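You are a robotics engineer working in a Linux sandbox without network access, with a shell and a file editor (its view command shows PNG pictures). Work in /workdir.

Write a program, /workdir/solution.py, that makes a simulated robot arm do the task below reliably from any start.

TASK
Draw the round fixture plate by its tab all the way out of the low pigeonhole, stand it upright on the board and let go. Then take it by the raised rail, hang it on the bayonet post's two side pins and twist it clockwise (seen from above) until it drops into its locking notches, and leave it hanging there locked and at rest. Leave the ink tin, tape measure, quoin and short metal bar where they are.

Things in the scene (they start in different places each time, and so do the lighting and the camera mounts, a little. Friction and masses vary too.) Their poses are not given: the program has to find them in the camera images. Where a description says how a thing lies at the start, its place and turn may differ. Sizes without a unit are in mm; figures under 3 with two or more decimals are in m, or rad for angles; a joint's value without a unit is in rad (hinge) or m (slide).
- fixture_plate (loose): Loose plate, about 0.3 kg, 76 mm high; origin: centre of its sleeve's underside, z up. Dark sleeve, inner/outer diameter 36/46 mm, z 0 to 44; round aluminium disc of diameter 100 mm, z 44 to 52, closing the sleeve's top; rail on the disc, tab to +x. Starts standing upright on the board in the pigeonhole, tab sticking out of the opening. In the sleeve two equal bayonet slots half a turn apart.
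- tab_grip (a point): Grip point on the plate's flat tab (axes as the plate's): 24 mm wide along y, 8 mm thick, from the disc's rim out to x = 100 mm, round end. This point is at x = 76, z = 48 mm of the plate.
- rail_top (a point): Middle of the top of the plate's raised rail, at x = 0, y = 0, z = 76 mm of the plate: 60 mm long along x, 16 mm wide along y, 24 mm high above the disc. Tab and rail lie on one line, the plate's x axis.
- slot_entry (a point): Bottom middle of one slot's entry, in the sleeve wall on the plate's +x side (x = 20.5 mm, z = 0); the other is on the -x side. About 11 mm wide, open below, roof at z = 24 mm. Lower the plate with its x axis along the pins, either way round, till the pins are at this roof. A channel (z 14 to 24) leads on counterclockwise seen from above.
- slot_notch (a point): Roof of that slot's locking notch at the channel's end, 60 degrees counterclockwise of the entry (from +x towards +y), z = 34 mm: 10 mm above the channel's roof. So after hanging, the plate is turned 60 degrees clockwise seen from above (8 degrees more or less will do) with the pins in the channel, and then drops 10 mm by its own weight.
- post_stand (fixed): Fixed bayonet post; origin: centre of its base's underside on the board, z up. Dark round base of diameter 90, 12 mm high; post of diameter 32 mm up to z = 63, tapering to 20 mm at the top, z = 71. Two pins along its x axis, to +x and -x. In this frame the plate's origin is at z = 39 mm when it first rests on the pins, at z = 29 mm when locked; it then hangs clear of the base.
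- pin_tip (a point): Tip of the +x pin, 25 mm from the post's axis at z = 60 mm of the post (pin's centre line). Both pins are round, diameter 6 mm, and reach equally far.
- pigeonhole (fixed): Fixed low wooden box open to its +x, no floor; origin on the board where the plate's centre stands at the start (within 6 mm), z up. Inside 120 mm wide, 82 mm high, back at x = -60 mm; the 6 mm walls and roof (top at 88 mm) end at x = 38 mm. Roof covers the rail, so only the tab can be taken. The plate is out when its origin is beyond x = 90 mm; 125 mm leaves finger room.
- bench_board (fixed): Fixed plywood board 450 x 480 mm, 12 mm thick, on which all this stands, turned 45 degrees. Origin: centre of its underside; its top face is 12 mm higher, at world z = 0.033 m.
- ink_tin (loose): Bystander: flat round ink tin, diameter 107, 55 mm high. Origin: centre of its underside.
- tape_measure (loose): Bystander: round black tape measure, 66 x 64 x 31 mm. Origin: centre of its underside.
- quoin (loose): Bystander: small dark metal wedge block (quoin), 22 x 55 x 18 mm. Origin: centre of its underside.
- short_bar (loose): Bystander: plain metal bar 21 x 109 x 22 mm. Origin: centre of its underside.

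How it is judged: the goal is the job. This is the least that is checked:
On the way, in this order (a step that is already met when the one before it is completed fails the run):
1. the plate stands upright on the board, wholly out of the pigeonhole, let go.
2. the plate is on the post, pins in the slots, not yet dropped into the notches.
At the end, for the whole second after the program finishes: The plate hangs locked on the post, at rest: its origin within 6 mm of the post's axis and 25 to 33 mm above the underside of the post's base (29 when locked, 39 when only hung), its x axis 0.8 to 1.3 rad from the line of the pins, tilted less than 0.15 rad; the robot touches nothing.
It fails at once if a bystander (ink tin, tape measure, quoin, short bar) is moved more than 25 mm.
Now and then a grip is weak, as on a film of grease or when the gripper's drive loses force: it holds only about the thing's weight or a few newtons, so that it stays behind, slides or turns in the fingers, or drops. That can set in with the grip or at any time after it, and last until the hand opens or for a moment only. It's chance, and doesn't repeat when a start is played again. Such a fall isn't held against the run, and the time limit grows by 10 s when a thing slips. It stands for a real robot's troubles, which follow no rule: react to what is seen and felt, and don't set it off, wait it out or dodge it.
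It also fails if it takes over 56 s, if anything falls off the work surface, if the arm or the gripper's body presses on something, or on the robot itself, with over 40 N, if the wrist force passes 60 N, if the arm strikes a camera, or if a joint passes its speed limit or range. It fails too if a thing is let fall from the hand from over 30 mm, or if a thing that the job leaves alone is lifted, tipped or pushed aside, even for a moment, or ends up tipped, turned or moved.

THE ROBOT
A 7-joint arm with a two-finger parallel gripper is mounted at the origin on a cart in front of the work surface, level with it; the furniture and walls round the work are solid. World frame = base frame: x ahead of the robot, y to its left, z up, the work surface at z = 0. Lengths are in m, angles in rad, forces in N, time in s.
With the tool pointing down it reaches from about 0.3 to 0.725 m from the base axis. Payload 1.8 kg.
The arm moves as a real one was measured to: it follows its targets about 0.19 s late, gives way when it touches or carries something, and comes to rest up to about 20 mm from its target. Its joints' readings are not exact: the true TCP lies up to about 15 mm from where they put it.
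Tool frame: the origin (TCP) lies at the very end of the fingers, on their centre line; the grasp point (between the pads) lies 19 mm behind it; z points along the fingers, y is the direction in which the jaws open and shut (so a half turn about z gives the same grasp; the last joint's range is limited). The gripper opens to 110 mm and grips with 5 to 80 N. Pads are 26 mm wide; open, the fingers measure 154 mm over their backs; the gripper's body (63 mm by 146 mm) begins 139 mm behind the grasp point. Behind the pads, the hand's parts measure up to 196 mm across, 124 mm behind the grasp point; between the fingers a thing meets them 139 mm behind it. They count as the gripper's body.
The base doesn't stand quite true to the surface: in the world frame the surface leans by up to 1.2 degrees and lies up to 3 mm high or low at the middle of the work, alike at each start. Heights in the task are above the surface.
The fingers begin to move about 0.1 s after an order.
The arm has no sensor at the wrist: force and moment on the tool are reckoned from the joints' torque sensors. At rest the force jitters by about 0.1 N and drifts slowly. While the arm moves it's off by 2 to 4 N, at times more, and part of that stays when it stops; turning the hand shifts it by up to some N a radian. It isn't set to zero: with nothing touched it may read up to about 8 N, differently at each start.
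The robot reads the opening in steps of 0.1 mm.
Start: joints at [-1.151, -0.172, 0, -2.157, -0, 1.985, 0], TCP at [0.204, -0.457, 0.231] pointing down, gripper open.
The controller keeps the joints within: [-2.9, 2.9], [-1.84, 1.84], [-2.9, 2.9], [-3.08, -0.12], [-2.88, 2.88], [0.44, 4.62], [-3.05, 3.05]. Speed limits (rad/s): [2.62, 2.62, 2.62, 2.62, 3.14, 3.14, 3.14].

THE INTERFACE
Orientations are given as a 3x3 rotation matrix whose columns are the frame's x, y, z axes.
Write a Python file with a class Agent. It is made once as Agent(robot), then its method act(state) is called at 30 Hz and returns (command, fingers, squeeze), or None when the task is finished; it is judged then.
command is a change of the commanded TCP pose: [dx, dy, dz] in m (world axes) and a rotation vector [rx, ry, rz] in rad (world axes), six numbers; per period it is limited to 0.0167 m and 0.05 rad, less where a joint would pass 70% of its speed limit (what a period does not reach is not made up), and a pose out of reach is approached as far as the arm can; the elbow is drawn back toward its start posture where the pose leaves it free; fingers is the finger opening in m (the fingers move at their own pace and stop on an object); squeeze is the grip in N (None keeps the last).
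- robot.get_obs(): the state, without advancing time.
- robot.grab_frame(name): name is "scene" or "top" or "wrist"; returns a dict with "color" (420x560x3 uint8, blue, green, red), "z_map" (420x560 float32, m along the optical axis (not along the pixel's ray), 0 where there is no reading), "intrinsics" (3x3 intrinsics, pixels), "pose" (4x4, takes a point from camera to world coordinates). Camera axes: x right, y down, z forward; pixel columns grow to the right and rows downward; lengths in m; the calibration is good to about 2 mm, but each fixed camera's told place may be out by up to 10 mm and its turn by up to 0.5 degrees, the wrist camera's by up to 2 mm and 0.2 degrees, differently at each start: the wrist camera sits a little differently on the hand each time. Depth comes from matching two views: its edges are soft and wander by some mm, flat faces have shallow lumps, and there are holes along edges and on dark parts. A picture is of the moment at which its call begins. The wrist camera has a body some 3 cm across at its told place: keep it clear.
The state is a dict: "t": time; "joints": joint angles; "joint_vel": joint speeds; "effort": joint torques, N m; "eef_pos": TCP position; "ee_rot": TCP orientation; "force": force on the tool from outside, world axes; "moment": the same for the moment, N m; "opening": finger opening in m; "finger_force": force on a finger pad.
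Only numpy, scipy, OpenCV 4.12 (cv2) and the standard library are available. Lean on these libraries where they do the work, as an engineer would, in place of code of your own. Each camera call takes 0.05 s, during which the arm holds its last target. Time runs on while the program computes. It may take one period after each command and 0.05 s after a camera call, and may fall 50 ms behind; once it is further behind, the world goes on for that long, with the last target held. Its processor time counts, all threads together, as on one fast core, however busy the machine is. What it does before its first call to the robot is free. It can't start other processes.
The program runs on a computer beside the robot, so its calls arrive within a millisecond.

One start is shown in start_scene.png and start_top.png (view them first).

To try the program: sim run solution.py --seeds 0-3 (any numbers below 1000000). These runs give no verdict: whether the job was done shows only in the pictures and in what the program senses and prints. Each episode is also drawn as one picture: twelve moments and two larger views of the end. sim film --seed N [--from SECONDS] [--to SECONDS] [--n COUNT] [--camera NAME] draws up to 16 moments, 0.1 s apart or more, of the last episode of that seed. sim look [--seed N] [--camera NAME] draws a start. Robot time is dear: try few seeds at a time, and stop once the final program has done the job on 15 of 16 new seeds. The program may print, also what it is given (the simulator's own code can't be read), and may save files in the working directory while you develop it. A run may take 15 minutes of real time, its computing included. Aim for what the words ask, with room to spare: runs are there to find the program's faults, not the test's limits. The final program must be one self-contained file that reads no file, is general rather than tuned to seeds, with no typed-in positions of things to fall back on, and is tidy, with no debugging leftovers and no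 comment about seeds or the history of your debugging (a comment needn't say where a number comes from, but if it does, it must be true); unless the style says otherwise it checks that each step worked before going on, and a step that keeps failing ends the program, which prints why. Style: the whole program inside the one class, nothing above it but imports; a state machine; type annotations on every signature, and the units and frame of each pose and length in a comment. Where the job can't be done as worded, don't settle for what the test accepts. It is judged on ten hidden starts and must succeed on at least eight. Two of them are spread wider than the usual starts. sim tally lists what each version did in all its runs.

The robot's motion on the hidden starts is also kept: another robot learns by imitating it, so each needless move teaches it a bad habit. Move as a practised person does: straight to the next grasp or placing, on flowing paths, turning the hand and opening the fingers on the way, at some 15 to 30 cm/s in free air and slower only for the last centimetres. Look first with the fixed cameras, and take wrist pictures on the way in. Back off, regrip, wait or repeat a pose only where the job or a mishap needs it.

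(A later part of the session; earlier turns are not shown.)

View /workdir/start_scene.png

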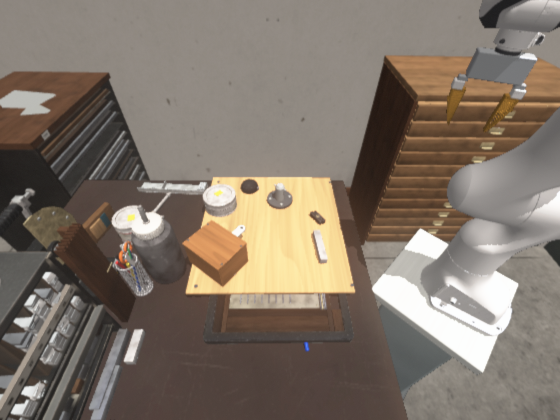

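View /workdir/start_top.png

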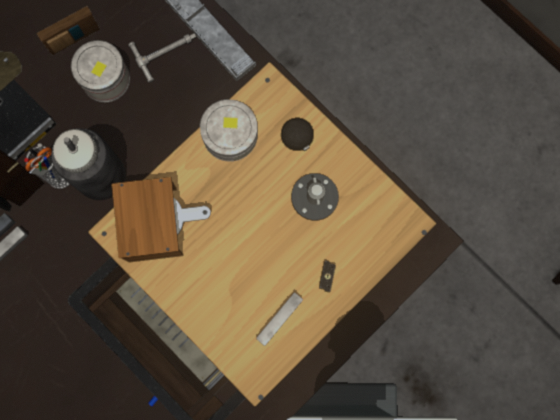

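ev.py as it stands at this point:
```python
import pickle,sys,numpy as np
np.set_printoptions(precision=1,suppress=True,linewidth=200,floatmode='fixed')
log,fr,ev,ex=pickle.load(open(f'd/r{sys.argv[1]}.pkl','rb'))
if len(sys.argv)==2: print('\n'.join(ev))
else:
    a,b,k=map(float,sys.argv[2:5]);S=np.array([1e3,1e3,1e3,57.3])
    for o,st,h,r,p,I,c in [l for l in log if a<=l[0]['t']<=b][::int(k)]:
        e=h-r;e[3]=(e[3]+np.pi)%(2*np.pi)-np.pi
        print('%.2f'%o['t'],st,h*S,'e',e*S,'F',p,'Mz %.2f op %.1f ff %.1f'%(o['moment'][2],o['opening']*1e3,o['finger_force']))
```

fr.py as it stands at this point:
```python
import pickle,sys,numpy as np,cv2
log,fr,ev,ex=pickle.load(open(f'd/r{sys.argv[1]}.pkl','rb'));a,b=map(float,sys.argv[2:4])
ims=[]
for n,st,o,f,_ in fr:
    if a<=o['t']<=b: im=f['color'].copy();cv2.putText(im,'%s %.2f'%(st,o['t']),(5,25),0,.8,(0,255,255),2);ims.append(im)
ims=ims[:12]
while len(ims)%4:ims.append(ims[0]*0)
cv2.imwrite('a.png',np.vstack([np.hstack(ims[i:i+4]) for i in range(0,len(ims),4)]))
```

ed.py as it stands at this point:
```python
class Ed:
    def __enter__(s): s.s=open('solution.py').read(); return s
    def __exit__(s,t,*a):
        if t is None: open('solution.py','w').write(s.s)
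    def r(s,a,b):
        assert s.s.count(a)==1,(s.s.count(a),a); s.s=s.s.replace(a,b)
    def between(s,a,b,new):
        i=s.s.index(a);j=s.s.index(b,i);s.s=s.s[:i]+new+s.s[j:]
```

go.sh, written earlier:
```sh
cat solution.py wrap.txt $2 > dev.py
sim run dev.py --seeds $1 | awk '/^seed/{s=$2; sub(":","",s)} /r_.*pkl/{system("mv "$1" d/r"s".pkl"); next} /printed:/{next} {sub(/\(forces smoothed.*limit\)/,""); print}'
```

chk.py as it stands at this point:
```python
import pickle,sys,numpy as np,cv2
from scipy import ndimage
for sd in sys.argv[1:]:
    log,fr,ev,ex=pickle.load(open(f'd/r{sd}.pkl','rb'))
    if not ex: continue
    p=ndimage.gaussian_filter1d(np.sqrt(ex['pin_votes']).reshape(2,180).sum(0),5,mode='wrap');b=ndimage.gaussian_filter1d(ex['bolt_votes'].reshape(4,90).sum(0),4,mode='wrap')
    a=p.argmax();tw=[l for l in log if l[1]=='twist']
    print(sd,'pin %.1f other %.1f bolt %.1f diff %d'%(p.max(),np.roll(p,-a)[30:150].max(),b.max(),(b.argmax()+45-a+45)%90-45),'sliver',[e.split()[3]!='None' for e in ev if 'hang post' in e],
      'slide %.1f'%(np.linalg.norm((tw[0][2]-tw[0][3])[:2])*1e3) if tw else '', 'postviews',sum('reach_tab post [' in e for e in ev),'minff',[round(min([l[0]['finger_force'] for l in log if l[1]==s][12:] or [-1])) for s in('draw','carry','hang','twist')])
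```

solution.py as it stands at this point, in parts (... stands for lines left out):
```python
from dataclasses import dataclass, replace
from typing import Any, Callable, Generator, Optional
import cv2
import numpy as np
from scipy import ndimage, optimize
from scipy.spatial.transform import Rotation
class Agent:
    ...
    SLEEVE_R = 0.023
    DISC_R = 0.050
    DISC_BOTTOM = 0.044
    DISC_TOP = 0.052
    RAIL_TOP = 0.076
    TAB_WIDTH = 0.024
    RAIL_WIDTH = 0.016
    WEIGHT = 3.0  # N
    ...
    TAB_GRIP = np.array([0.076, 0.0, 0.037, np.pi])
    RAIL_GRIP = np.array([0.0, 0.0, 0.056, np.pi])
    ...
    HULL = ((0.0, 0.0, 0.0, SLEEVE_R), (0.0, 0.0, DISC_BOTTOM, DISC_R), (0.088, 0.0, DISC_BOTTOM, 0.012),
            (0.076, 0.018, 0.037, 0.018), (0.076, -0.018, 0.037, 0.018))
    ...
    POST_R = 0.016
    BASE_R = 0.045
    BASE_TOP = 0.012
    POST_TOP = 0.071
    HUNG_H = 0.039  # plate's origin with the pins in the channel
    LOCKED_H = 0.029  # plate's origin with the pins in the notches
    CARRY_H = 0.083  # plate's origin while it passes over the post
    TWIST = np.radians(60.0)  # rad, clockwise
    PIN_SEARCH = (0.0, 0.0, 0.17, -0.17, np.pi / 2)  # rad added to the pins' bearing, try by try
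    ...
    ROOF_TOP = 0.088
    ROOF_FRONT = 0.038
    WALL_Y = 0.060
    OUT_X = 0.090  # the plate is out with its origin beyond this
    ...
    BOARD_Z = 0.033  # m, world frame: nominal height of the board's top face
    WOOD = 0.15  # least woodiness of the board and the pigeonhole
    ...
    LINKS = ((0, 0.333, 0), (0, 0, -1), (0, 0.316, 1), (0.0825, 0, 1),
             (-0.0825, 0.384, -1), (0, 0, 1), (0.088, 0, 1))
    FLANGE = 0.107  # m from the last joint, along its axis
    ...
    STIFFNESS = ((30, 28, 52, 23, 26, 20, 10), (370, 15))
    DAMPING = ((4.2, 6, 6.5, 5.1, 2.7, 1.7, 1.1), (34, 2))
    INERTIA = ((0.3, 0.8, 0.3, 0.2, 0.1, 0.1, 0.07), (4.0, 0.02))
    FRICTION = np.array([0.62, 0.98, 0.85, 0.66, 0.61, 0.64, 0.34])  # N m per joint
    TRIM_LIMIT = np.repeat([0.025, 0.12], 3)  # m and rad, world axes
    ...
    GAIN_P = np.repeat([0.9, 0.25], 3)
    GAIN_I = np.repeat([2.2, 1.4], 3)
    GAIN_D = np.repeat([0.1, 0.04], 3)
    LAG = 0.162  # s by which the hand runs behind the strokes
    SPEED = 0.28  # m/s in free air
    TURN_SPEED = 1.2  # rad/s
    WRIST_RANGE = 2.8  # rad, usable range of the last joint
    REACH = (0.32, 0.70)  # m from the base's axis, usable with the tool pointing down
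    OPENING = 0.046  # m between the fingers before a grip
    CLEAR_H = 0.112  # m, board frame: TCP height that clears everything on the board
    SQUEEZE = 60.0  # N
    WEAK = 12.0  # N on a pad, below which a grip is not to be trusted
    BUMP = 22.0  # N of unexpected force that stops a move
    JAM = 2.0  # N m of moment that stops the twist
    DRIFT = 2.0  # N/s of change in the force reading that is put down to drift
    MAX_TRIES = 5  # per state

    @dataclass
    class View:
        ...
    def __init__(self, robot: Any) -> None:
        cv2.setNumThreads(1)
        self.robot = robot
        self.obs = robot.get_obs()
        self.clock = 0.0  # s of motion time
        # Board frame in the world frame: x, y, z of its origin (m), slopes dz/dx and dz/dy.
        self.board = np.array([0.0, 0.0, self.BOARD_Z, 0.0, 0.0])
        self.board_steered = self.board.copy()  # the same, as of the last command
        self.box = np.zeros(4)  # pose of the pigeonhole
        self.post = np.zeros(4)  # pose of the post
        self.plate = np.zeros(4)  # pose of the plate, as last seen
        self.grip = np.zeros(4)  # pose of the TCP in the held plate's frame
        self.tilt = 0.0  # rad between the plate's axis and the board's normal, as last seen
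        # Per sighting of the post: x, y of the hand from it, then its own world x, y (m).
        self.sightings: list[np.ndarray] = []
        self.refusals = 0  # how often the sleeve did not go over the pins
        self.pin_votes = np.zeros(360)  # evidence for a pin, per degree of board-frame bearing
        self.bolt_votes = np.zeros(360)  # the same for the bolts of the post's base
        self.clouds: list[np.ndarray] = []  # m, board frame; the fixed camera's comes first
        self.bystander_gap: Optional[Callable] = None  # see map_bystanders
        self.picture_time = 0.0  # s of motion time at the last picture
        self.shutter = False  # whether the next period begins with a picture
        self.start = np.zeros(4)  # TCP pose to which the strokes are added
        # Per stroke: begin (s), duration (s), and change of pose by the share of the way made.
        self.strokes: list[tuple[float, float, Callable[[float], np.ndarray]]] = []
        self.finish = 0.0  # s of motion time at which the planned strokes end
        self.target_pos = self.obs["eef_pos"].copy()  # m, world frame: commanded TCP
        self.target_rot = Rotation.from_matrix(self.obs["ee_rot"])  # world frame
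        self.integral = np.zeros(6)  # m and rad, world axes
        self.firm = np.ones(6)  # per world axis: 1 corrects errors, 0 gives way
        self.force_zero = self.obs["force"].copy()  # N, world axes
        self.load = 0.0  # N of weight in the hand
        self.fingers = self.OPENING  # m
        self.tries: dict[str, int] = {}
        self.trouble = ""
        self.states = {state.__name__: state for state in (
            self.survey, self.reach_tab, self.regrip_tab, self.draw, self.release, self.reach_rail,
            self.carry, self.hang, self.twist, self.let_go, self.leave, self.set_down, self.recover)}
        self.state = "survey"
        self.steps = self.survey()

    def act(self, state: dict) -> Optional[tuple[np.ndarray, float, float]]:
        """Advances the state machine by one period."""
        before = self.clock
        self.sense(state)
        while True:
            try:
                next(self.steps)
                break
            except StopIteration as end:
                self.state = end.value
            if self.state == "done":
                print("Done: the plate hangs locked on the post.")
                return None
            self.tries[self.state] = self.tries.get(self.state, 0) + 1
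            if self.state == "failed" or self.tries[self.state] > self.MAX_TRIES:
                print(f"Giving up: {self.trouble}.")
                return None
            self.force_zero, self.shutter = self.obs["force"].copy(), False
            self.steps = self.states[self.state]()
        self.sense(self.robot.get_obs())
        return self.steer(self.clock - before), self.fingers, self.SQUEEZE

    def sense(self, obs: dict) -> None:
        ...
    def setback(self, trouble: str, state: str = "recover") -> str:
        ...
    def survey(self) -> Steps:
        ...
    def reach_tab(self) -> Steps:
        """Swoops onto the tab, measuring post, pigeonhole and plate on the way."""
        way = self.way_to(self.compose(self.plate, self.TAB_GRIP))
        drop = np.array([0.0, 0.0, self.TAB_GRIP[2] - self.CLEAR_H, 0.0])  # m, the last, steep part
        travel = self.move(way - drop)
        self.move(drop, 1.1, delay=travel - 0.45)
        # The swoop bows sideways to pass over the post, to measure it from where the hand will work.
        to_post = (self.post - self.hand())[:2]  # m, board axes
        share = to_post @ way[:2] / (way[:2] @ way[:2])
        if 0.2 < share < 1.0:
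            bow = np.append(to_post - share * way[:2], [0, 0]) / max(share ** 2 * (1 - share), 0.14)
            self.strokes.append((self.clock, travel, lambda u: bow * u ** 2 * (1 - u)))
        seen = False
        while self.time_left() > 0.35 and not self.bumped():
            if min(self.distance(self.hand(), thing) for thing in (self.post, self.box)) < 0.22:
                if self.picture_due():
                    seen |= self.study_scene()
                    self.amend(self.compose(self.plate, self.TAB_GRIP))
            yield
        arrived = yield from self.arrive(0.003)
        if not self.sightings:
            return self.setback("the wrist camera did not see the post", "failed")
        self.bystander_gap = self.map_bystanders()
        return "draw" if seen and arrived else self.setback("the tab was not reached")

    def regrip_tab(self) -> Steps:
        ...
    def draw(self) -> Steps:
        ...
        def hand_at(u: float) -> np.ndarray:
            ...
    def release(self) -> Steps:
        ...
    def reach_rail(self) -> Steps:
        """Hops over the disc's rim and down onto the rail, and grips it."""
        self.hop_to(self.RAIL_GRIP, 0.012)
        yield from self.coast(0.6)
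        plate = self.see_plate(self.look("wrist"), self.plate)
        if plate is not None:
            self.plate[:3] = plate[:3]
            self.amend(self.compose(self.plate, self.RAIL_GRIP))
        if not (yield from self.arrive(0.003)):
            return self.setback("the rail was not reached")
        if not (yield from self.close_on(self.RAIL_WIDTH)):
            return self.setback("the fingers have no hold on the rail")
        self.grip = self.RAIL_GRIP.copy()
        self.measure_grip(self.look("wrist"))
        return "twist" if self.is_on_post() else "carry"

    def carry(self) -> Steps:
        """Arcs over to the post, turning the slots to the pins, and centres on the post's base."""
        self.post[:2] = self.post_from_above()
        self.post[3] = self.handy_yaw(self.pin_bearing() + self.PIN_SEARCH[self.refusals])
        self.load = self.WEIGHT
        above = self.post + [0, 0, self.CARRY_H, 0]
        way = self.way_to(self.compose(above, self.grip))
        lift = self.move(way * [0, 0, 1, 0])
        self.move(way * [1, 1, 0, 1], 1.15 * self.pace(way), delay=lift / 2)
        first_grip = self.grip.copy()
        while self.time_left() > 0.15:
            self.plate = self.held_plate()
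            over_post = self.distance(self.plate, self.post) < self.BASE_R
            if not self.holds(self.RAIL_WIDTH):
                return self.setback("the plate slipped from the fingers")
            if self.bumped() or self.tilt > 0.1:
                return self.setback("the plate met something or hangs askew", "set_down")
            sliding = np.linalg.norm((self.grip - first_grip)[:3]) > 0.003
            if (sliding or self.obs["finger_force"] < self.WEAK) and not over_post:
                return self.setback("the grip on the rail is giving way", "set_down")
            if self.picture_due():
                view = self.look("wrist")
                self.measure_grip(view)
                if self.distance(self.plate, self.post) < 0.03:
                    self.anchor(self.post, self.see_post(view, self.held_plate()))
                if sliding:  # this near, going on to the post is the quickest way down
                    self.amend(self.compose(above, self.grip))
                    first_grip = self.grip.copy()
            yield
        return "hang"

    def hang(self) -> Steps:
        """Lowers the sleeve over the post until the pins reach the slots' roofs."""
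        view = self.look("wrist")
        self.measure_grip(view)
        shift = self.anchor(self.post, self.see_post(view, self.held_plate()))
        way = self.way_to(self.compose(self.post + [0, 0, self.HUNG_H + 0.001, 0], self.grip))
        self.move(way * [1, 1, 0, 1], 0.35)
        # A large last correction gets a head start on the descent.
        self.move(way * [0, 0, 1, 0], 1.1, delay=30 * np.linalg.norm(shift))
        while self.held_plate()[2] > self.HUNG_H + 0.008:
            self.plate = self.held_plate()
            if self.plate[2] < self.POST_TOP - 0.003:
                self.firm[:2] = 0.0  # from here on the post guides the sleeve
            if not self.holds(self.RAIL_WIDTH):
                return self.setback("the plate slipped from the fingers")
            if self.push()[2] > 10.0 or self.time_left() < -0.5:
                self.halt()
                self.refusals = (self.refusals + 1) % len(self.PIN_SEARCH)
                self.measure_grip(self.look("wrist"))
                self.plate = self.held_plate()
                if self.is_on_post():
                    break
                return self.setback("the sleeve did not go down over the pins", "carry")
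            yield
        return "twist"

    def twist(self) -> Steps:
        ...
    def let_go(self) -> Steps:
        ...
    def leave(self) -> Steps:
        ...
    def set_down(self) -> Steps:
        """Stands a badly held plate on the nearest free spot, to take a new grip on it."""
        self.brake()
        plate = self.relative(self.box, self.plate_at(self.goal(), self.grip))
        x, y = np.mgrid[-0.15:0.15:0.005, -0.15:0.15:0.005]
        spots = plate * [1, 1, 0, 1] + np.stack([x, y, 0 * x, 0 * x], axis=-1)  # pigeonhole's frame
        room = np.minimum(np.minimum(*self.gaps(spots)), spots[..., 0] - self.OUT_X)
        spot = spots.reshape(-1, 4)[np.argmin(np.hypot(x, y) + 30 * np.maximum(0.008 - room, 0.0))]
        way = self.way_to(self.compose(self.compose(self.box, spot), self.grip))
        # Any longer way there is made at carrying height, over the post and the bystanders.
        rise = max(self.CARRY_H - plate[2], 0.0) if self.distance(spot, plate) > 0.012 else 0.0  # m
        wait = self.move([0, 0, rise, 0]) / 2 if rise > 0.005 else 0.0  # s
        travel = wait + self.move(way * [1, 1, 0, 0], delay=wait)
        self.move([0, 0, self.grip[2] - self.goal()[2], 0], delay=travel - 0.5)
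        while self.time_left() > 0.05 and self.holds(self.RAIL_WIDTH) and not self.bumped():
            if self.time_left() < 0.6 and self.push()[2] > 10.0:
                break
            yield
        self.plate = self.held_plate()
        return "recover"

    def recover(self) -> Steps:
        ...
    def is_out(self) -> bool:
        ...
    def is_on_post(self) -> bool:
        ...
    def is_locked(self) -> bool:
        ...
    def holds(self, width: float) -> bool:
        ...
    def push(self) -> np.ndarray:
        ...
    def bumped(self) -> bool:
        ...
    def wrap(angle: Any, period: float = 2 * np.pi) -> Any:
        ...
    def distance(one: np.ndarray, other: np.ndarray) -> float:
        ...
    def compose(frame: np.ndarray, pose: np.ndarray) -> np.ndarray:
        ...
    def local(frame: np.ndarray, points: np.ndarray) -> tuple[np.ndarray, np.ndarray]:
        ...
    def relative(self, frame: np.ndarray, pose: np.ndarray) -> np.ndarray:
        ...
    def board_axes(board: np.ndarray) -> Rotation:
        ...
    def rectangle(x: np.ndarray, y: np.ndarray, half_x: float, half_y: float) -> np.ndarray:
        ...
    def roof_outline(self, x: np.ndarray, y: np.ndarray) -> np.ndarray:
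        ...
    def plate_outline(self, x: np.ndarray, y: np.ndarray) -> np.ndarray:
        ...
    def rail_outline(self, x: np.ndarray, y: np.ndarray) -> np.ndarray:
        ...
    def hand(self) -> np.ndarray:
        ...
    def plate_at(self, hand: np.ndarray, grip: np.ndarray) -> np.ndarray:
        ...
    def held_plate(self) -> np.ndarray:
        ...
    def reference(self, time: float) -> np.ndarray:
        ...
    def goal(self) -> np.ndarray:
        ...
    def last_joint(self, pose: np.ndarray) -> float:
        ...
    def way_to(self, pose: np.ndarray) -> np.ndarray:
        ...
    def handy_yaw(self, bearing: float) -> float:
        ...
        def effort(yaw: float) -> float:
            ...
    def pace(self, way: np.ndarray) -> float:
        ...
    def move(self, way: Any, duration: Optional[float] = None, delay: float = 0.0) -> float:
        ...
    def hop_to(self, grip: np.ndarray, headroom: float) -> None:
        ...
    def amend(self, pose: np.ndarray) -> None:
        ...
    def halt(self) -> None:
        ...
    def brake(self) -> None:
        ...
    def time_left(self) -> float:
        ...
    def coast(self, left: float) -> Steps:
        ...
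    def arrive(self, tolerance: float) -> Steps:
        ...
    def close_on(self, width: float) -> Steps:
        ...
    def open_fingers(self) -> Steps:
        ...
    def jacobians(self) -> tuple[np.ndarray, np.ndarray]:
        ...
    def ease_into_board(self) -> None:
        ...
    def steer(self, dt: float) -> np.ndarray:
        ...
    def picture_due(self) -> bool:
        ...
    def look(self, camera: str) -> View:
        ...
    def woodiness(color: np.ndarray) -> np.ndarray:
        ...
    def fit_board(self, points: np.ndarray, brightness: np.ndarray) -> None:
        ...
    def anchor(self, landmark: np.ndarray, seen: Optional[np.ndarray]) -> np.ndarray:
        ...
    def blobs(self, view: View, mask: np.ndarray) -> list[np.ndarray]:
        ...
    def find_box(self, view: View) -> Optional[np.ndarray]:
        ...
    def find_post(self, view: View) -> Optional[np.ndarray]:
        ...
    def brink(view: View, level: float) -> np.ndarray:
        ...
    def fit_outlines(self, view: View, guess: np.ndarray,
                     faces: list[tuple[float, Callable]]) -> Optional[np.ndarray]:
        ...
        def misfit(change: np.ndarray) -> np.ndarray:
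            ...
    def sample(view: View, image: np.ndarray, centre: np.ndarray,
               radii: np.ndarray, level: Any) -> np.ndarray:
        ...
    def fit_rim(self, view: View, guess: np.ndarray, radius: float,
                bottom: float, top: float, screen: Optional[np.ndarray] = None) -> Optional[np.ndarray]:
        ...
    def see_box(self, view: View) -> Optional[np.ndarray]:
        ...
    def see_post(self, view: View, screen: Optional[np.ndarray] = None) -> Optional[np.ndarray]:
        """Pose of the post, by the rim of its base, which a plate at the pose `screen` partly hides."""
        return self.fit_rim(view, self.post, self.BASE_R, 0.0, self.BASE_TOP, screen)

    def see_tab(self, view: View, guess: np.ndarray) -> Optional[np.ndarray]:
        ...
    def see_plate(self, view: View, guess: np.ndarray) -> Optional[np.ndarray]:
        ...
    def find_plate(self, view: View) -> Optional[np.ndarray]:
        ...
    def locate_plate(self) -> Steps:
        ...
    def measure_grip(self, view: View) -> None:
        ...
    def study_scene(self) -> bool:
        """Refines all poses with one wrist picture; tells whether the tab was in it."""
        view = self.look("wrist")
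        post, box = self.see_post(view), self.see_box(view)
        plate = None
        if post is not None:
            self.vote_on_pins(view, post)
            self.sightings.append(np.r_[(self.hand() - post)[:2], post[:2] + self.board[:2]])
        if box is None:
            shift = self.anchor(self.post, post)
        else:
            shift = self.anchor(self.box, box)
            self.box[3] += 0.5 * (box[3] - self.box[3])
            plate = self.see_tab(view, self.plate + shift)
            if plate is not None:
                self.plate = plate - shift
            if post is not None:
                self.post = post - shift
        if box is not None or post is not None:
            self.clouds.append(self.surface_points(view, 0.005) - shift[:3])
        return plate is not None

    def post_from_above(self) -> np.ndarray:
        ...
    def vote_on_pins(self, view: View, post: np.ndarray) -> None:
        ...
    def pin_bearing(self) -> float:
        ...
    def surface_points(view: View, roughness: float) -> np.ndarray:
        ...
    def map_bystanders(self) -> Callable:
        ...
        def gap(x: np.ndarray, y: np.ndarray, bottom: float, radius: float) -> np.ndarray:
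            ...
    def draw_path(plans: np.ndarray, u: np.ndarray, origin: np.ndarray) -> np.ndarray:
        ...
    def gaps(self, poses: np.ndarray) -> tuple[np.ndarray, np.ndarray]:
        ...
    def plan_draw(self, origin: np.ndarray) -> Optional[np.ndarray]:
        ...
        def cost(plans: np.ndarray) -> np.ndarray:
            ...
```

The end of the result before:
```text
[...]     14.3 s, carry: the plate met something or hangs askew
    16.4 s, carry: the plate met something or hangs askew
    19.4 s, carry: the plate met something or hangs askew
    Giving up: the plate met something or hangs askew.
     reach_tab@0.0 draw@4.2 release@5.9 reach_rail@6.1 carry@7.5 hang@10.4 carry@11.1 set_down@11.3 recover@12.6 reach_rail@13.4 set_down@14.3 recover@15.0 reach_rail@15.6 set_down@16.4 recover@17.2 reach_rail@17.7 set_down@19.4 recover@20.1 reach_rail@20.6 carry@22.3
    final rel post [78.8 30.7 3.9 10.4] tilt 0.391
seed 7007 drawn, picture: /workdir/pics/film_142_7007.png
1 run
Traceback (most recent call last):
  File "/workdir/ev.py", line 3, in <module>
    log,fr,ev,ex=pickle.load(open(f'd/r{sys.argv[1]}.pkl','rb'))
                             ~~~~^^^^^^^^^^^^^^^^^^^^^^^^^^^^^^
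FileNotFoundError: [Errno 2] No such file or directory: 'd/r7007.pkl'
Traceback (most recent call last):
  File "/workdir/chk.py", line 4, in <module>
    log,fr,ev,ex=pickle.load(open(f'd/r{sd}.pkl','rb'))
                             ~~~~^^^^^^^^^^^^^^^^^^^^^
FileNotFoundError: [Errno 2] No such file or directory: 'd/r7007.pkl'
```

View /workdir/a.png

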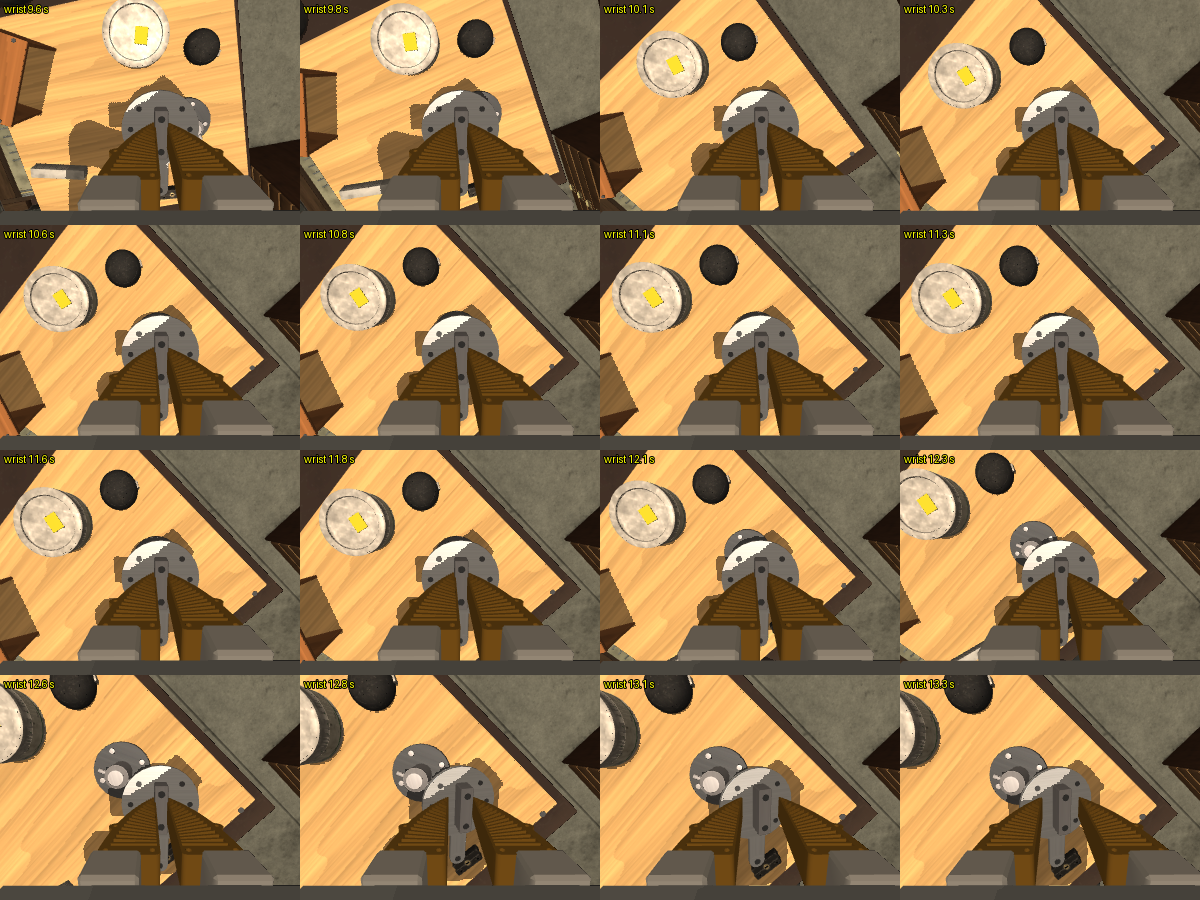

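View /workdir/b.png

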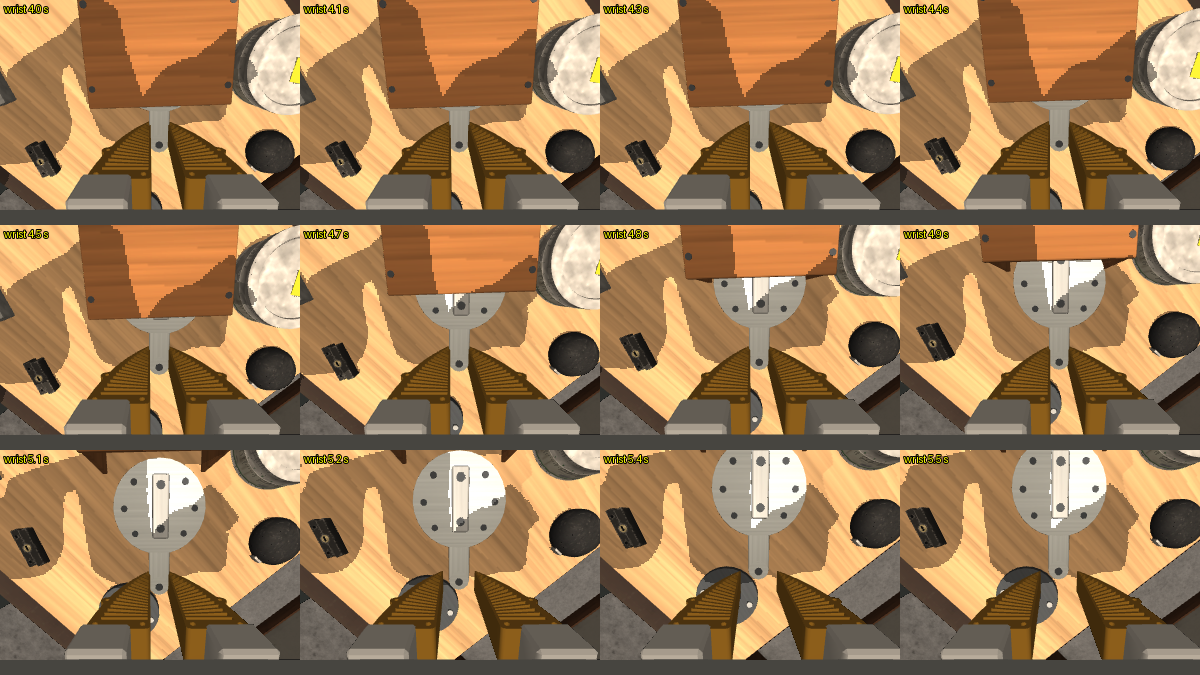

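```bash
cd /workdir; rm -f d/r_*.pkl; cp pics/film_142_7007.png b.png; cp wrap.txt wrap.bak; sed -i "s/st\['t'\]>54/st['t']>13.3/" wrap.txt; bash go.sh 7007 >/dev/null; cp wrap.bak wrap.txt; cp d/r7007.pkl d/r97007.pkl; python3 ev.py 7007 | grep -E "tab post|hang|recover|set_down|carry post"; python3 chk.py 7007; python3 ev.py 7007 10.9 13.3 2; python3 fr.py 7007 1 4; python3 -c "
import pickle,numpy as np
np.set_printoptions(precision=1,suppress=True,linewidth=200)
ex=pickle.load(open('d/r7007.pkl','rb'))[3];print(ex['pin_votes'].reshape(2,36,5).mean(-1));print(ex['bolt_votes'].reshape(4,18,5).mean(-1))"
```

View /workdir/a.png

```text
2.02 reach_tab post None hand [496.4 -97.6 153.8 23.8] board [  0.    0.   18.2  23.6 -14. ]
2.33 reach_tab post None hand [545.0 -18.8 141.2 41.9] board [  0.    0.   17.5  28.7 -11.6]
2.65 reach_tab post None hand [567.5 70.8 132.8 60.3] board [ 0.   0.  16.6 33.3 -8.1]
2.97 reach_tab post None hand [562.4 169.6 121.3 78.6] board [ 0.   0.  15.8 37.4 -3.4]
3.28 reach_tab post [587.8 101.9 0.0 0.0] hand [524.2 284.3 112.4 96.1] board [  0.2 -12.1  15.5  40.2   2.4]
3.60 reach_tab post None hand [494.9 324.9 93.7 105.1] board [ 4.3 -7.2 15.4 40.9  5.6]
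3.92 reach_tab post None hand [496.7 323.9 56.0 105.3] board [ 5.3 -4.1 14.9 40.6  7.5]
10.03 carry post [576.8 87.2 0.0 180.0] hand [578.9 113.1 140.3 10.1] board [ 0.4 -4.7 17.6 33.6 -7. ]
10.35 carry post None hand [596.6 104.2 139.7 0.7] board [-10.6 -12.1  17.5  32.4  -7.9]
10.43 hang plate [596.6 101.1 84.2 -179.5] tilt 0.008 guess [596.6 101.1 84.1 -179.7]
10.43 hang post None hand [596.3 103.1 139.5 0.3] board [-10.6 -12.1  17.6  32.3  -8.1]
10.48 hang ENTER hand [595.3 102.4 139.3 0.3] grip [0.3 -2.0 55.4 -180.0]
11.15 hang plate [587.4 94.7 62.5 -179.8] tilt 0.002 guess [587.4 94.6 62.2 -180.1]
11.33 set_down ENTER hand [587.9 96.9 118.1 -0.1] grip [0.4 -1.9 55.1 -180.0]
12.63 recover ENTER hand [548.6 44.6 71.3 -0.3] grip [0.4 -1.9 55.1 -180.0]
12.83 recover plate [548.4 40.0 3.8 -182.6] tilt 0.415 guess [546.1 33.5 0.0 -176.2]
12.83 recover plate [548.6 39.7 3.7 -182.7] tilt 0.413 guess [548.4 40.0 3.8 -182.6]
13.15 recover plate None tilt 0.413 guess [548.3 36.5 0.0 -177.8]
13.15 recover plate None tilt 0.413 guess [575.5 76.6 0.0 -224.4]
13.15 recover plate None tilt 0.413 guess [549.0 42.6 16.2 -180.3]
13.15 recover plate None tilt 0.413 guess [549.0 42.6 0.0 -180.3]
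13.15 recover plate None tilt 0.413 guess [598.7 101.9 39.0 -180.3]
13.15 recover plate None tilt 0.413 guess [598.7 101.9 71.0 -180.3]
13.15 recover plate None tilt 0.413 guess [569.0 42.5 16.2 -180.3]
13.15 recover plate None tilt 0.413 guess [589.0 42.4 16.2 -180.3]
13.15 recover plate None tilt 0.413 guess [609.0 42.3 16.2 -180.3]
7007 pin 0.0 other 0.0 bolt 2.2 diff -21 sliver [False]  postviews 1 minff [60, 60, 60, -1]
10.92 hang [586.7  96.9 132.6  -0.2] e [-0.7  0.3  0.2 -0.2] F [ 0.1 -0.3  1.2] Mz -0.17 op 13.6 ff 60.0
10.98 hang [586.2  96.8 129.1  -0.2] e [-1.2  0.2  0.4 -0.2] F [-0.0 -1.1  0.5] Mz -0.10 op 13.6 ff 60.0
11.05 hang [586.3  96.7 124.7  -0.2] e [-1.1  0.1  0.5 -0.2] F [ 0.0 -0.2 -0.4] Mz -0.14 op 13.6 ff 60.0
11.12 hang [586.7  96.6 119.5  -0.1] e [-0.7 -0.0  0.4 -0.1] F [ 0.2 -0.3 -0.4] Mz -0.16 op 13.6 ff 60.0
11.23 carry [588.0  96.8 117.8  -0.1] e [0.9 0.3 0.2 0.0] F [  2.7   2.3 -17.2] Mz -0.14 op 13.7 ff 60.0
11.30 carry [588.1  96.9 117.9  -0.1] e [1.0 0.3 0.3 0.0] F [  3.0   2.3 -19.6] Mz -0.14 op 13.7 ff 60.0
11.37 set_down [587.6  96.9 118.2  -0.1] e [0.6 0.3 2.2 0.0] F [ 0.6 -0.7 -1.8] Mz -0.16 op 13.7 ff 60.0
11.43 set_down [587.0  96.9 118.4  -0.1] e [-0.1  0.3  0.3  0.0] F [ 0.2  0.3 -2.7] Mz -0.19 op 13.7 ff 60.0
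11.50 set_down [586.5  96.8 119.2  -0.1] e [-0.6  0.2 -1.4  0.0] F [ 1.0  0.4 -3.0] Mz -0.26 op 13.7 ff 60.0
11.57 set_down [586.5  96.6 121.3  -0.1] e [-0.6  0.1 -1.9  0.0] F [-0.0  0.6 -2.3] Mz -0.22 op 13.7 ff 60.0
11.63 set_down [587.0  96.6 124.7  -0.1] e [-0.1  0.1 -1.2 -0.0] F [-0.6  0.0 -1.7] Mz -0.15 op 13.7 ff 60.0
11.70 set_down [587.6  96.7 128.5  -0.1] e [ 0.4  0.2 -0.2 -0.0] F [-0.0  0.7 -0.5] Mz -0.21 op 13.7 ff 60.0
11.77 set_down [587.5  96.9 131.9  -0.1] e [ 0.4  0.4  0.3 -0.0] F [-0.7  1.5 -0.3] Mz -0.20 op 13.7 ff 60.0
11.83 set_down [586.9  96.9 134.4  -0.1] e [-0.2  0.4  0.3 -0.0] F [-0.9  0.1 -0.2] Mz -0.12 op 13.7 ff 60.0
11.90 set_down [586.0  95.7 136.5  -0.2] e [-0.5  0.1  0.2 -0.1] F [-0.8  0.1  0.0] Mz -0.07 op 13.6 ff 60.0
11.97 set_down [584.1  92.5 137.8  -0.1] e [-0.4 -0.4  0.2 -0.0] F [ 0.7  0.3 -0.4] Mz -0.10 op 13.6 ff 60.0
12.03 set_down [580.1  87.1 138.3  -0.1] e [-0.8 -0.8  0.2  0.0] F [ 0.0 -0.2  0.3] Mz -0.09 op 13.6 ff 60.0
12.10 set_down [574.9  79.9 138.3  -0.1] e [-1.0 -0.8  0.2  0.0] F [ 0.3 -0.0  0.0] Mz -0.18 op 13.7 ff 60.0
12.17 set_down [569.1  72.0 137.4  -0.1] e [-0.6 -0.2  0.1 -0.0] F [-0.5 -0.9  0.4] Mz -0.10 op 13.7 ff 60.0
12.23 set_down [563.2  63.8 134.3  -0.2] e [-0.2  0.4 -0.0 -0.0] F [-0.0  0.3  0.9] Mz -0.23 op 13.7 ff 60.0
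12.30 set_down [557.8  56.1 128.3  -0.2] e [-0.0  0.5 -0.1 -0.1] F [-1.5 -1.2  0.5] Mz -0.11 op 13.7 ff 60.0
12.37 set_down [553.4  50.0 119.2  -0.2] e [-0.1  0.3 -0.2 -0.1] F [ 0.2 -1.6  0.4] Mz -0.18 op 13.7 ff 60.0
12.43 set_down [550.6  46.3 107.8  -0.2] e [-0.4  0.2 -0.1 -0.1] F [-1.2  0.0  0.0] Mz -0.19 op 13.7 ff 60.0
12.50 set_down [549.3  44.9  95.2  -0.3] e [-0.7  0.2  0.2 -0.2] F [-0.5 -1.7 -0.3] Mz -0.10 op 13.7 ff 60.0
12.57 set_down [548.8  44.8  82.5  -0.3] e [-1.0  0.3  0.2 -0.1] F [ 0.3  0.0 -1.9] Mz -0.15 op 13.7 ff 60.0
12.63 recover [548.6  44.6  71.3  -0.3] e [-1.2  0.1  9.0 -0.1] F [0.0 0.0 0.0] Mz -0.05 op 13.7 ff 60.2
12.70 recover [549.0  44.3  68.4  -0.1] e [-0.9 -0.2  8.0 -0.0] F [-2.2  3.2  6.3] Mz 0.20 op 13.9 ff 60.8
12.77 recover [549.8  44.6  69.5  -0.0] e [-0.0  0.1 11.8  0.1] F [ 4.9  3.6 -6.8] Mz -0.15 op 18.6 ff 0.0
12.88 recover [552.2  44.0  61.9  -0.1] e [ 2.5 -0.5  7.9  0.0] F [-7.2 -3.8 33.9] Mz 0.06 op 42.8 ff 25.4
12.95 recover [552.8  42.0  64.0  -0.3] e [ 3.1 -2.6 12.0 -0.2] F [ 4.3  2.5 -0.1] Mz -0.22 op 45.2 ff 4.0
13.02 recover [553.0  41.7  63.2  -0.4] e [ 3.3 -2.8 12.4 -0.2] F [ 1.7 -0.0 11.6] Mz -0.17 op 45.8 ff 11.1
13.08 recover [553.2  42.1  63.1  -0.3] e [ 3.5 -2.5 12.9 -0.2] F [ 0.2 -1.5 12.1] Mz -0.17 op 45.9 ff 11.2
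13.20 recover [553.2  41.9  63.5  -0.3] e [ 3.5 -2.6 13.2 -0.2] F [-0.1 -0.5 12.1] Mz -0.14 op 45.9 ff 11.3
13.27 recover [553.1  42.0  63.4  -0.3] e [ 3.4 -2.5 13.4 -0.2] F [ 0.0 -1.1 12.8] Mz -0.10 op 45.9 ff 11.7
[[0. 0. 0. 0. 0. 0. 0. 0. 0. 0. 0. 0. 0. 0. 0. 0. 0. 0. 0. 0. 0. 0. 0. 0. 0. 0. 0. 0. 0. 0. 0. 0. 0. 0. 0. 0.]
 [0. 0. 0. 0. 0. 0. 0. 0. 0. 0. 0. 0. 0. 0. 0. 0. 0. 0. 0. 0. 0. 0. 0. 0. 0. 0. 0. 0. 0. 0. 0. 0. 0. 0. 0. 0.]]
[[0.  0.  0.  0.  0.4 1.  1.  0.6 0.  0.  0.  0.  0.  0.  0.  0.  0.  0. ]
 [0.  0.  0.  0.2 1.  0.8 0.  0.  0.  0.  0.  0.  0.  0.  0.  0.  0.  0. ]
 [0.  0.  0.8 1.  1.  0.4 0.  0.  0.  0.  0.  0.  0.  0.  0.  0.  0.  0. ]
 [0.  0.  0.  0.  0.  0.  0.  0.  0.  0.  0.  0.  0.  0.  0.  0.  0.  0. ]]
```

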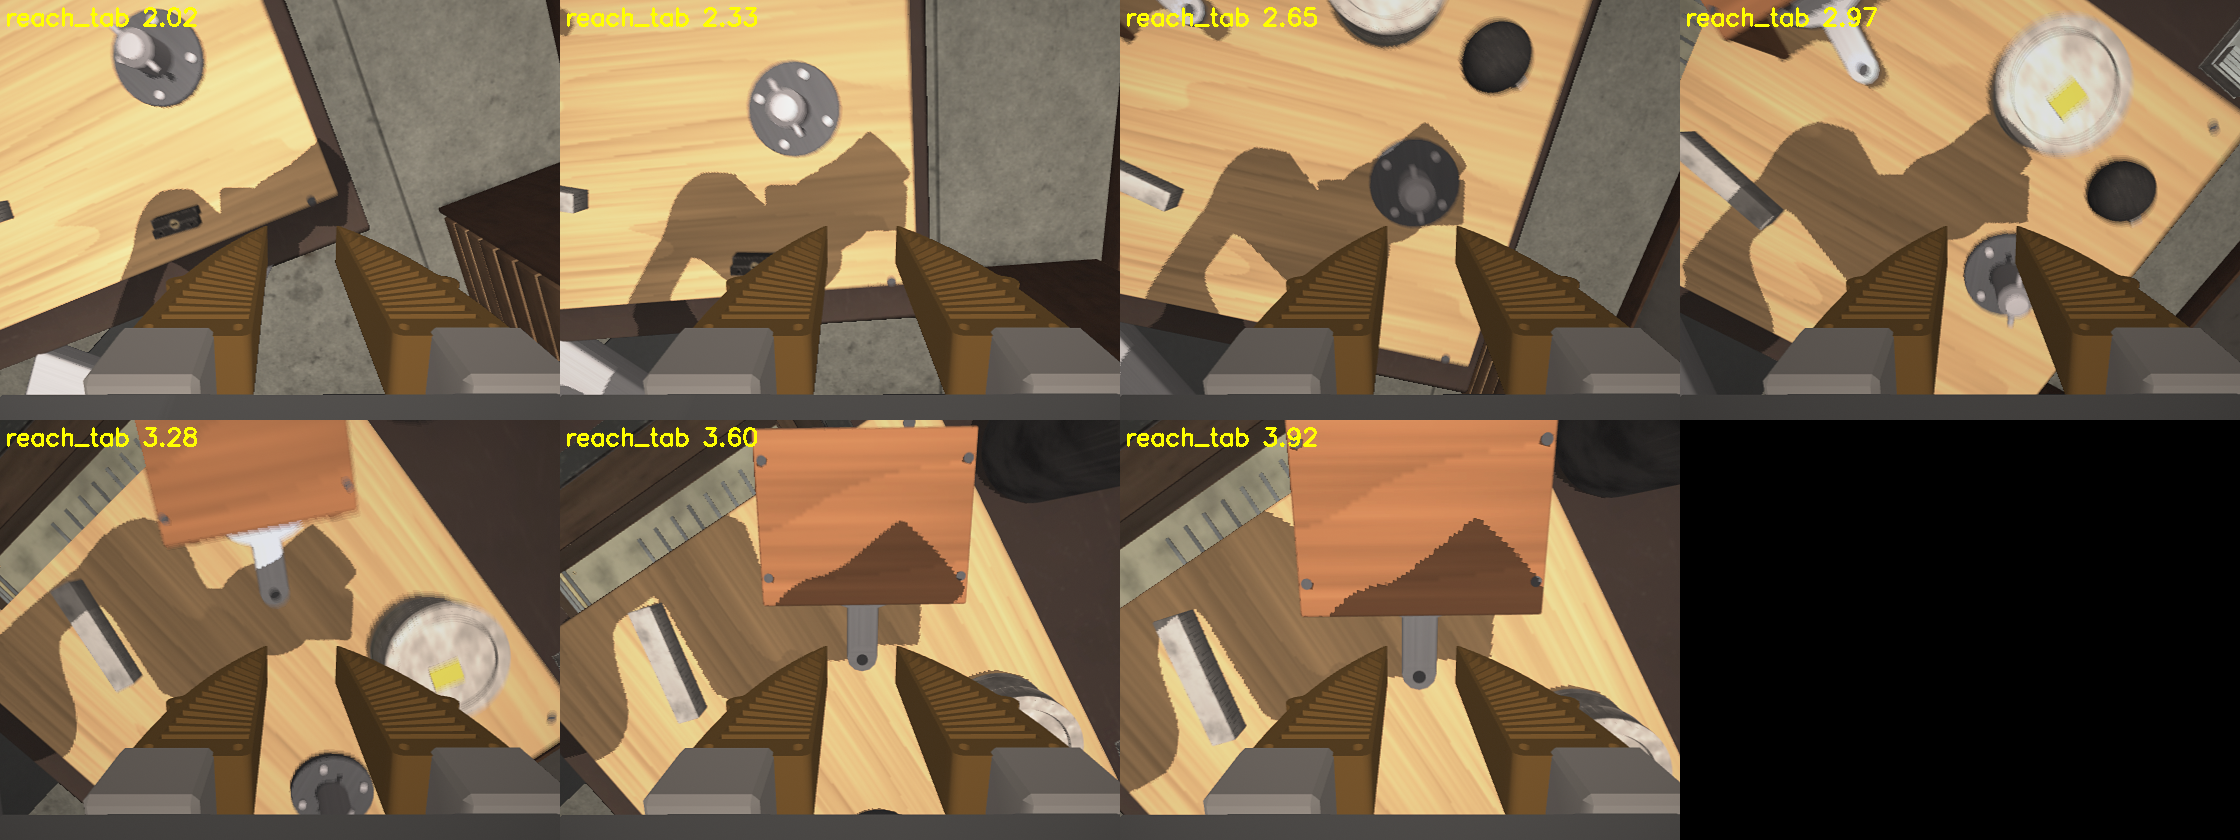

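```bash
cd /workdir; python3 - <<'E'
from ed import Ed
with Ed() as e:
    e.r("        return self.fit_rim(view, self.post, self.BASE_R, 0.0, self.BASE_TOP, screen)\n",'''        guess = self.post.copy()
        top = view.xy[np.abs(view.h - self.POST_TOP) < 0.003]  # m, board frame
        top = top[np.linalg.norm(top - guess[:2], axis=1) < 0.06]
        if screen is None and len(top) > 150:
            guess[:2] = np.median(top, axis=0)  # the cameras can disagree by more than the rim search spans
        return self.fit_rim(view, guess, self.BASE_R, 0.0, self.BASE_TOP, screen)

    def centre_on_post(self, view: View) -> float:
        """Anchors on the sliver of base that shows beside the held plate; gives the shift (m)."""
        post = self.see_post(view, self.held_plate())
        if post is not None:
            self.sightings = [self.sighting(post)]  # so close a look outdoes all earlier ones
        return float(np.linalg.norm(self.anchor(self.post, post)))

    def sighting(self, post: np.ndarray) -> np.ndarray:
        """For the post seen at this pose: x, y of the hand from it, then its world x, y (m)."""
        return np.append((self.hand() - post)[:2], post[:2] + self.board[:2])
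''')
    e.r("self.sightings.append(np.r_[(self.hand() - post)[:2], post[:2] + self.board[:2]])","self.sightings.append(self.sighting(post))")
    e.r("""        # Per sighting of the post: x, y of the hand from it, then its own world x, y (m).
        self.sightings: list[np.ndarray] = []""","        self.sightings: list[np.ndarray] = []  # of the post; see sighting")
    e.r("shift = self.anchor(self.post, self.see_post(view, self.held_plate()))","shift = self.centre_on_post(view)  # m")
    e.r("self.anchor(self.post, self.see_post(view, self.held_plate()))","self.centre_on_post(view)")
    e.r("delay=30 * np.linalg.norm(shift))","delay=30 * shift)")
    e.r("""        if not self.sightings:
            return self.setback("the wrist camera did not see the post",""","""        if self.pin_votes.max() < 0.1:
            return self.setback("the wrist camera did not see the post's pins",""")
    e.r("""            self.force_zero, self.shutter = self.obs["force"].copy(), False
""","""            if np.linalg.norm(self.push()) < self.TOUCH:
                self.force_zero = self.obs["force"].copy()
            self.shutter = False
""")
    e.s=e.s.replace("self.push()[2] > 10.0","self.push()[2] > self.TOUCH")
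    e.r("    BUMP = 22.0","    TOUCH = 10.0  # N that tells that the plate has come down on something\n    BUMP = 22.0")
    e.r("        self.grip = np.zeros(4)","        self.stand = np.zeros(4)  # pose from which the plate was last lifted off the board\n        self.grip = np.zeros(4)")
    e.r("        self.grip = self.RAIL_GRIP.copy()\n","        if self.plate[2] < 0.004:\n            self.stand = self.plate.copy()\n        self.grip = self.RAIL_GRIP.copy()\n")
    e.r("np.maximum(0.008 - room, 0.0))]\n","""np.maximum(0.02 - room, 0.0))]
        if self.distance(self.held_plate(), self.stand) < 0.012:
            spot = self.relative(self.box, self.stand)
""")
    e.r("""        self.move([0, 0, self.grip[2] - self.goal()[2], 0], delay=travel - 0.5)
""","""        down = np.array([0, 0, self.grip[2] - self.goal()[2], 0])  # m, board axes
        self.move(down, 1.25 * self.pace(down), delay=travel - 0.5)
""")
    e.r("""            if self.time_left() < 0.6 and self.push()[2] > self.TOUCH:
""","""            if self.time_left() < 0.7 and self.push()[2] > self.TOUCH:
                self.halt()
""")
E
cat > off2.py <<'E'
import pickle,glob,numpy as np
from scipy import ndimage
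from solution import Agent
class R:
    def get_obs(s):return s.o
    def grab_frame(s,n):return s.f
r=R();g=np.random.default_rng(0)
for fn in sorted(glob.glob('d/r*.pkl')):
    fr=pickle.load(open(fn,'rb'))[1];out=[]
    if not any(f[1]=='reach_tab' for f in fr):continue
    for k in range(3):
        r.o,r.f=fr[0][2:4];A=Agent(r);next(A.survey(),None);a=g.uniform(0,6.28);d=np.array([np.cos(a),np.sin(a),0,0])*.015*(k>0);A.box+=d;A.post+=d;A.plate+=d;seen=0
        for n,st,o,f,m in fr:
            if st=='reach_tab': r.o=A.obs=o;r.f=f;seen+=A.study_scene()
        p=ndimage.gaussian_filter1d(np.sqrt(A.pin_votes).reshape(2,180).sum(0),5,mode='wrap');a=p.argmax()
        out.append('%d/%d pin %d (%.1f/%.1f) plate %s'%(len(A.sightings),seen,round(np.degrees(A.pin_bearing())),p.max(),np.roll(p,-a)[30:150].max(),(A.relative(A.box,A.plate)[:2]*1e3).round()))
    print(fn[3:-4],' | '.join(out))
E
python3 off2.py
cat > inj.txt <<'E'

_B2=Agent
class Agent(_B2):
    PIN_SEARCH=(1.0,0.0,0.17,-0.17,1.57)
E
bash go.sh 7007 inj.txt; source inj.sh; inj 22 carry 0.5 0.8 0.0
```

```text
0 6/4 pin 96 (2.5/0.5) plate [3. 3.] | 6/4 pin 96 (2.5/0.5) plate [3. 3.] | 6/4 pin 96 (2.5/0.5) plate [3. 3.]
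1 5/3 pin 8 (1.7/0.9) plate [-1. -2.] | 5/3 pin 8 (1.7/0.9) plate [-1. -2.] | 5/3 pin 8 (1.7/0.9) plate [-1. -2.]
100 3/3 pin 144 (1.5/0.3) plate [5. 1.] | 3/3 pin 144 (1.5/0.3) plate [5. 1.] | 3/3 pin 144 (1.5/0.3) plate [5. 1.]
101 6/3 pin 33 (2.3/0.7) plate [-0.  4.] | 6/3 pin 33 (2.3/0.7) plate [-0.  4.] | 6/3 pin 33 (2.3/0.7) plate [-0.  4.]
102 5/2 pin 155 (2.3/0.5) plate [2. 1.] | 5/2 pin 155 (2.3/0.5) plate [2. 1.] | 5/2 pin 155 (2.3/0.5) plate [2. 1.]
103 6/4 pin 43 (2.3/0.7) plate [ 3. -3.] | 6/4 pin 43 (2.3/0.7) plate [ 3. -3.] | 6/4 pin 43 (2.3/0.7) plate [ 3. -3.]
104 5/4 pin 8 (1.6/0.6) plate [0. 3.] | 5/4 pin 8 (1.6/0.6) plate [0. 3.] | 5/4 pin 8 (1.6/0.6) plate [0. 3.]
105 3/4 pin 41 (0.8/0.7) plate [ 0. -2.] | 3/4 pin 41 (0.8/0.7) plate [ 0. -2.] | 3/4 pin 41 (0.8/0.7) plate [ 0. -2.]
106 5/3 pin 107 (1.9/0.6) plate [ 4. -2.] | 5/3 pin 107 (1.9/0.6) plate [ 4. -2.] | 5/3 pin 107 (1.9/0.6) plate [ 4. -2.]
107 6/3 pin 133 (2.3/0.6) plate [ 1. -3.] | 6/3 pin 133 (2.3/0.6) plate [ 1. -3.] | 6/3 pin 133 (2.3/0.6) plate [ 1. -3.]
14 4/3 pin 106 (1.9/0.1) plate [2. 1.] | 4/3 pin 106 (1.9/0.1) plate [2. 1.] | 4/3 pin 106 (1.9/0.1) plate [2. 1.]
2 5/3 pin 121 (1.8/0.3) plate [2. 3.] | 5/3 pin 121 (1.8/0.3) plate [2. 3.] | 5/3 pin 121 (1.8/0.3) plate [2. 3.]
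20 6/4 pin 142 (2.2/0.3) plate [ 0. -3.] | 6/4 pin 142 (2.2/0.3) plate [ 0. -3.] | 6/4 pin 142 (2.2/0.3) plate [ 0. -3.]
22 5/3 pin 104 (2.7/0.5) plate [1. 5.] | 5/3 pin 104 (2.7/0.5) plate [1. 5.] | 5/3 pin 105 (2.7/0.6) plate [1. 5.]
23 5/3 pin 156 (2.4/0.4) plate [2. 3.] | 5/3 pin 156 (2.4/0.4) plate [2. 3.] | 5/3 pin 156 (2.4/0.4) plate [2. 3.]
24 5/4 pin 166 (2.2/0.3) plate [2. 1.] | 5/4 pin 166 (2.2/0.3) plate [2. 1.] | 5/4 pin 166 (2.2/0.3) plate [2. 1.]
25 5/3 pin 74 (2.3/0.3) plate [-1. -2.] | 5/3 pin 74 (2.3/0.3) plate [-1. -2.] | 5/3 pin 74 (2.3/0.3) plate [-1. -2.]
29 4/4 pin 23 (2.2/0.4) plate [-1. -5.] | 4/4 pin 23 (2.2/0.4) plate [-1. -5.] | 4/4 pin 23 (2.2/0.4) plate [-1. -5.]
3 5/3 pin 4 (2.4/0.4) plate [-2. -1.] | 5/3 pin 4 (2.4/0.4) plate [-2. -1.] | 5/3 pin 4 (2.4/0.4) plate [-2. -1.]
5004 6/4 pin 110 (2.6/0.7) plate [-2. -1.] | 6/4 pin 110 (2.6/0.7) plate [-2. -1.] | 6/4 pin 110 (2.6/0.7) plate [-2. -1.]
5012 5/3 pin 126 (2.4/0.6) plate [ 0. -0.] | 5/3 pin 126 (2.4/0.6) plate [ 0. -0.] | 5/3 pin 126 (2.4/0.6) plate [ 0. -0.]
7007 1/4 pin 0 (0.0/0.0) plate [-1.  1.] | 1/3 pin 0 (0.0/0.0) plate [-1.  1.] | 1/4 pin 0 (0.0/0.0) plate [-1.  1.]
9101 6/3 pin 33 (2.3/0.7) plate [-0.  4.] | 6/3 pin 33 (2.3/0.7) plate [-0.  4.] | 6/3 pin 33 (2.3/0.7) plate [-0.  4.]
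9103 6/4 pin 43 (2.3/0.7) plate [ 3. -3.] | 6/4 pin 43 (2.3/0.7) plate [ 3. -3.] | 6/4 pin 43 (2.3/0.7) plate [ 3. -3.]
9104 5/4 pin 8 (1.6/0.6) plate [0. 3.] | 5/4 pin 8 (1.6/0.6) plate [0. 3.] | 5/4 pin 8 (1.6/0.6) plate [0. 3.]
9105 3/3 pin 41 (0.9/0.8) plate [ 0. -2.] | 3/3 pin 41 (0.9/0.8) plate [ 0. -2.] | 3/3 pin 41 (0.9/0.8) plate [ 0. -2.]
9106 5/3 pin 107 (1.9/0.6) plate [ 4. -2.] | 5/3 pin 107 (1.9/0.6) plate [ 4. -2.] | 5/3 pin 107 (1.9/0.6) plate [ 4. -2.]
95004 6/4 pin 110 (2.6/0.7) plate [-2. -1.] | 6/4 pin 110 (2.6/0.7) plate [-2. -1.] | 6/4 pin 110 (2.6/0.7) plate [-2. -1.]
95012 5/3 pin 126 (2.4/0.6) plate [ 0. -0.] | 5/3 pin 126 (2.4/0.6) plate [ 0. -0.] | 5/3 pin 126 (2.4/0.6) plate [ 0. -0.]
97007 1/4 pin 0 (0.0/0.0) plate [-1.  1.] | 1/4 pin 0 (0.0/0.0) plate [-1.  1.] | 1/4 pin 0 (0.0/0.0) plate [-1.  1.]
seed 7007: ran (5.53 s)
  peaks : {'wrist_N': 3.24, 'joint_speed': 0.19}
    4.2 s, reach_tab: the wrist camera did not see the post's pins
    Giving up: the wrist camera did not see the post's pins.
     reach_tab@0.0 failed@4.2
    final rel post [-105.8 301.3 0.0 -74.5] tilt 0.000
seed 7007 drawn, picture: /workdir/pics/film_144_7007.png
1 run
## 22 carry 0.5 0.8 0.0
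seed 22: ran (18.17 s, 0.1 s of it while the program computed)
  peaks : {'wrist_N': 5.47, 'joint_speed': 0.46}
    8.6 s, carry: the grip on the rail is giving way
    Done: the plate hangs locked on the post.
     reach_tab@0.0 draw@3.8 release@6.5 reach_rail@6.6 carry@8.1 set_down@8.6 recover@9.9 reach_rail@10.4 carry@11.3 hang@12.8 twist@13.8 let_go@15.7 leave@15.9 done@16.8
    final rel post [0.1 -7.1 28.5 -57.1] tilt 0.129
seed 22 drawn, picture: /workdir/pics/film_145_22.png
```

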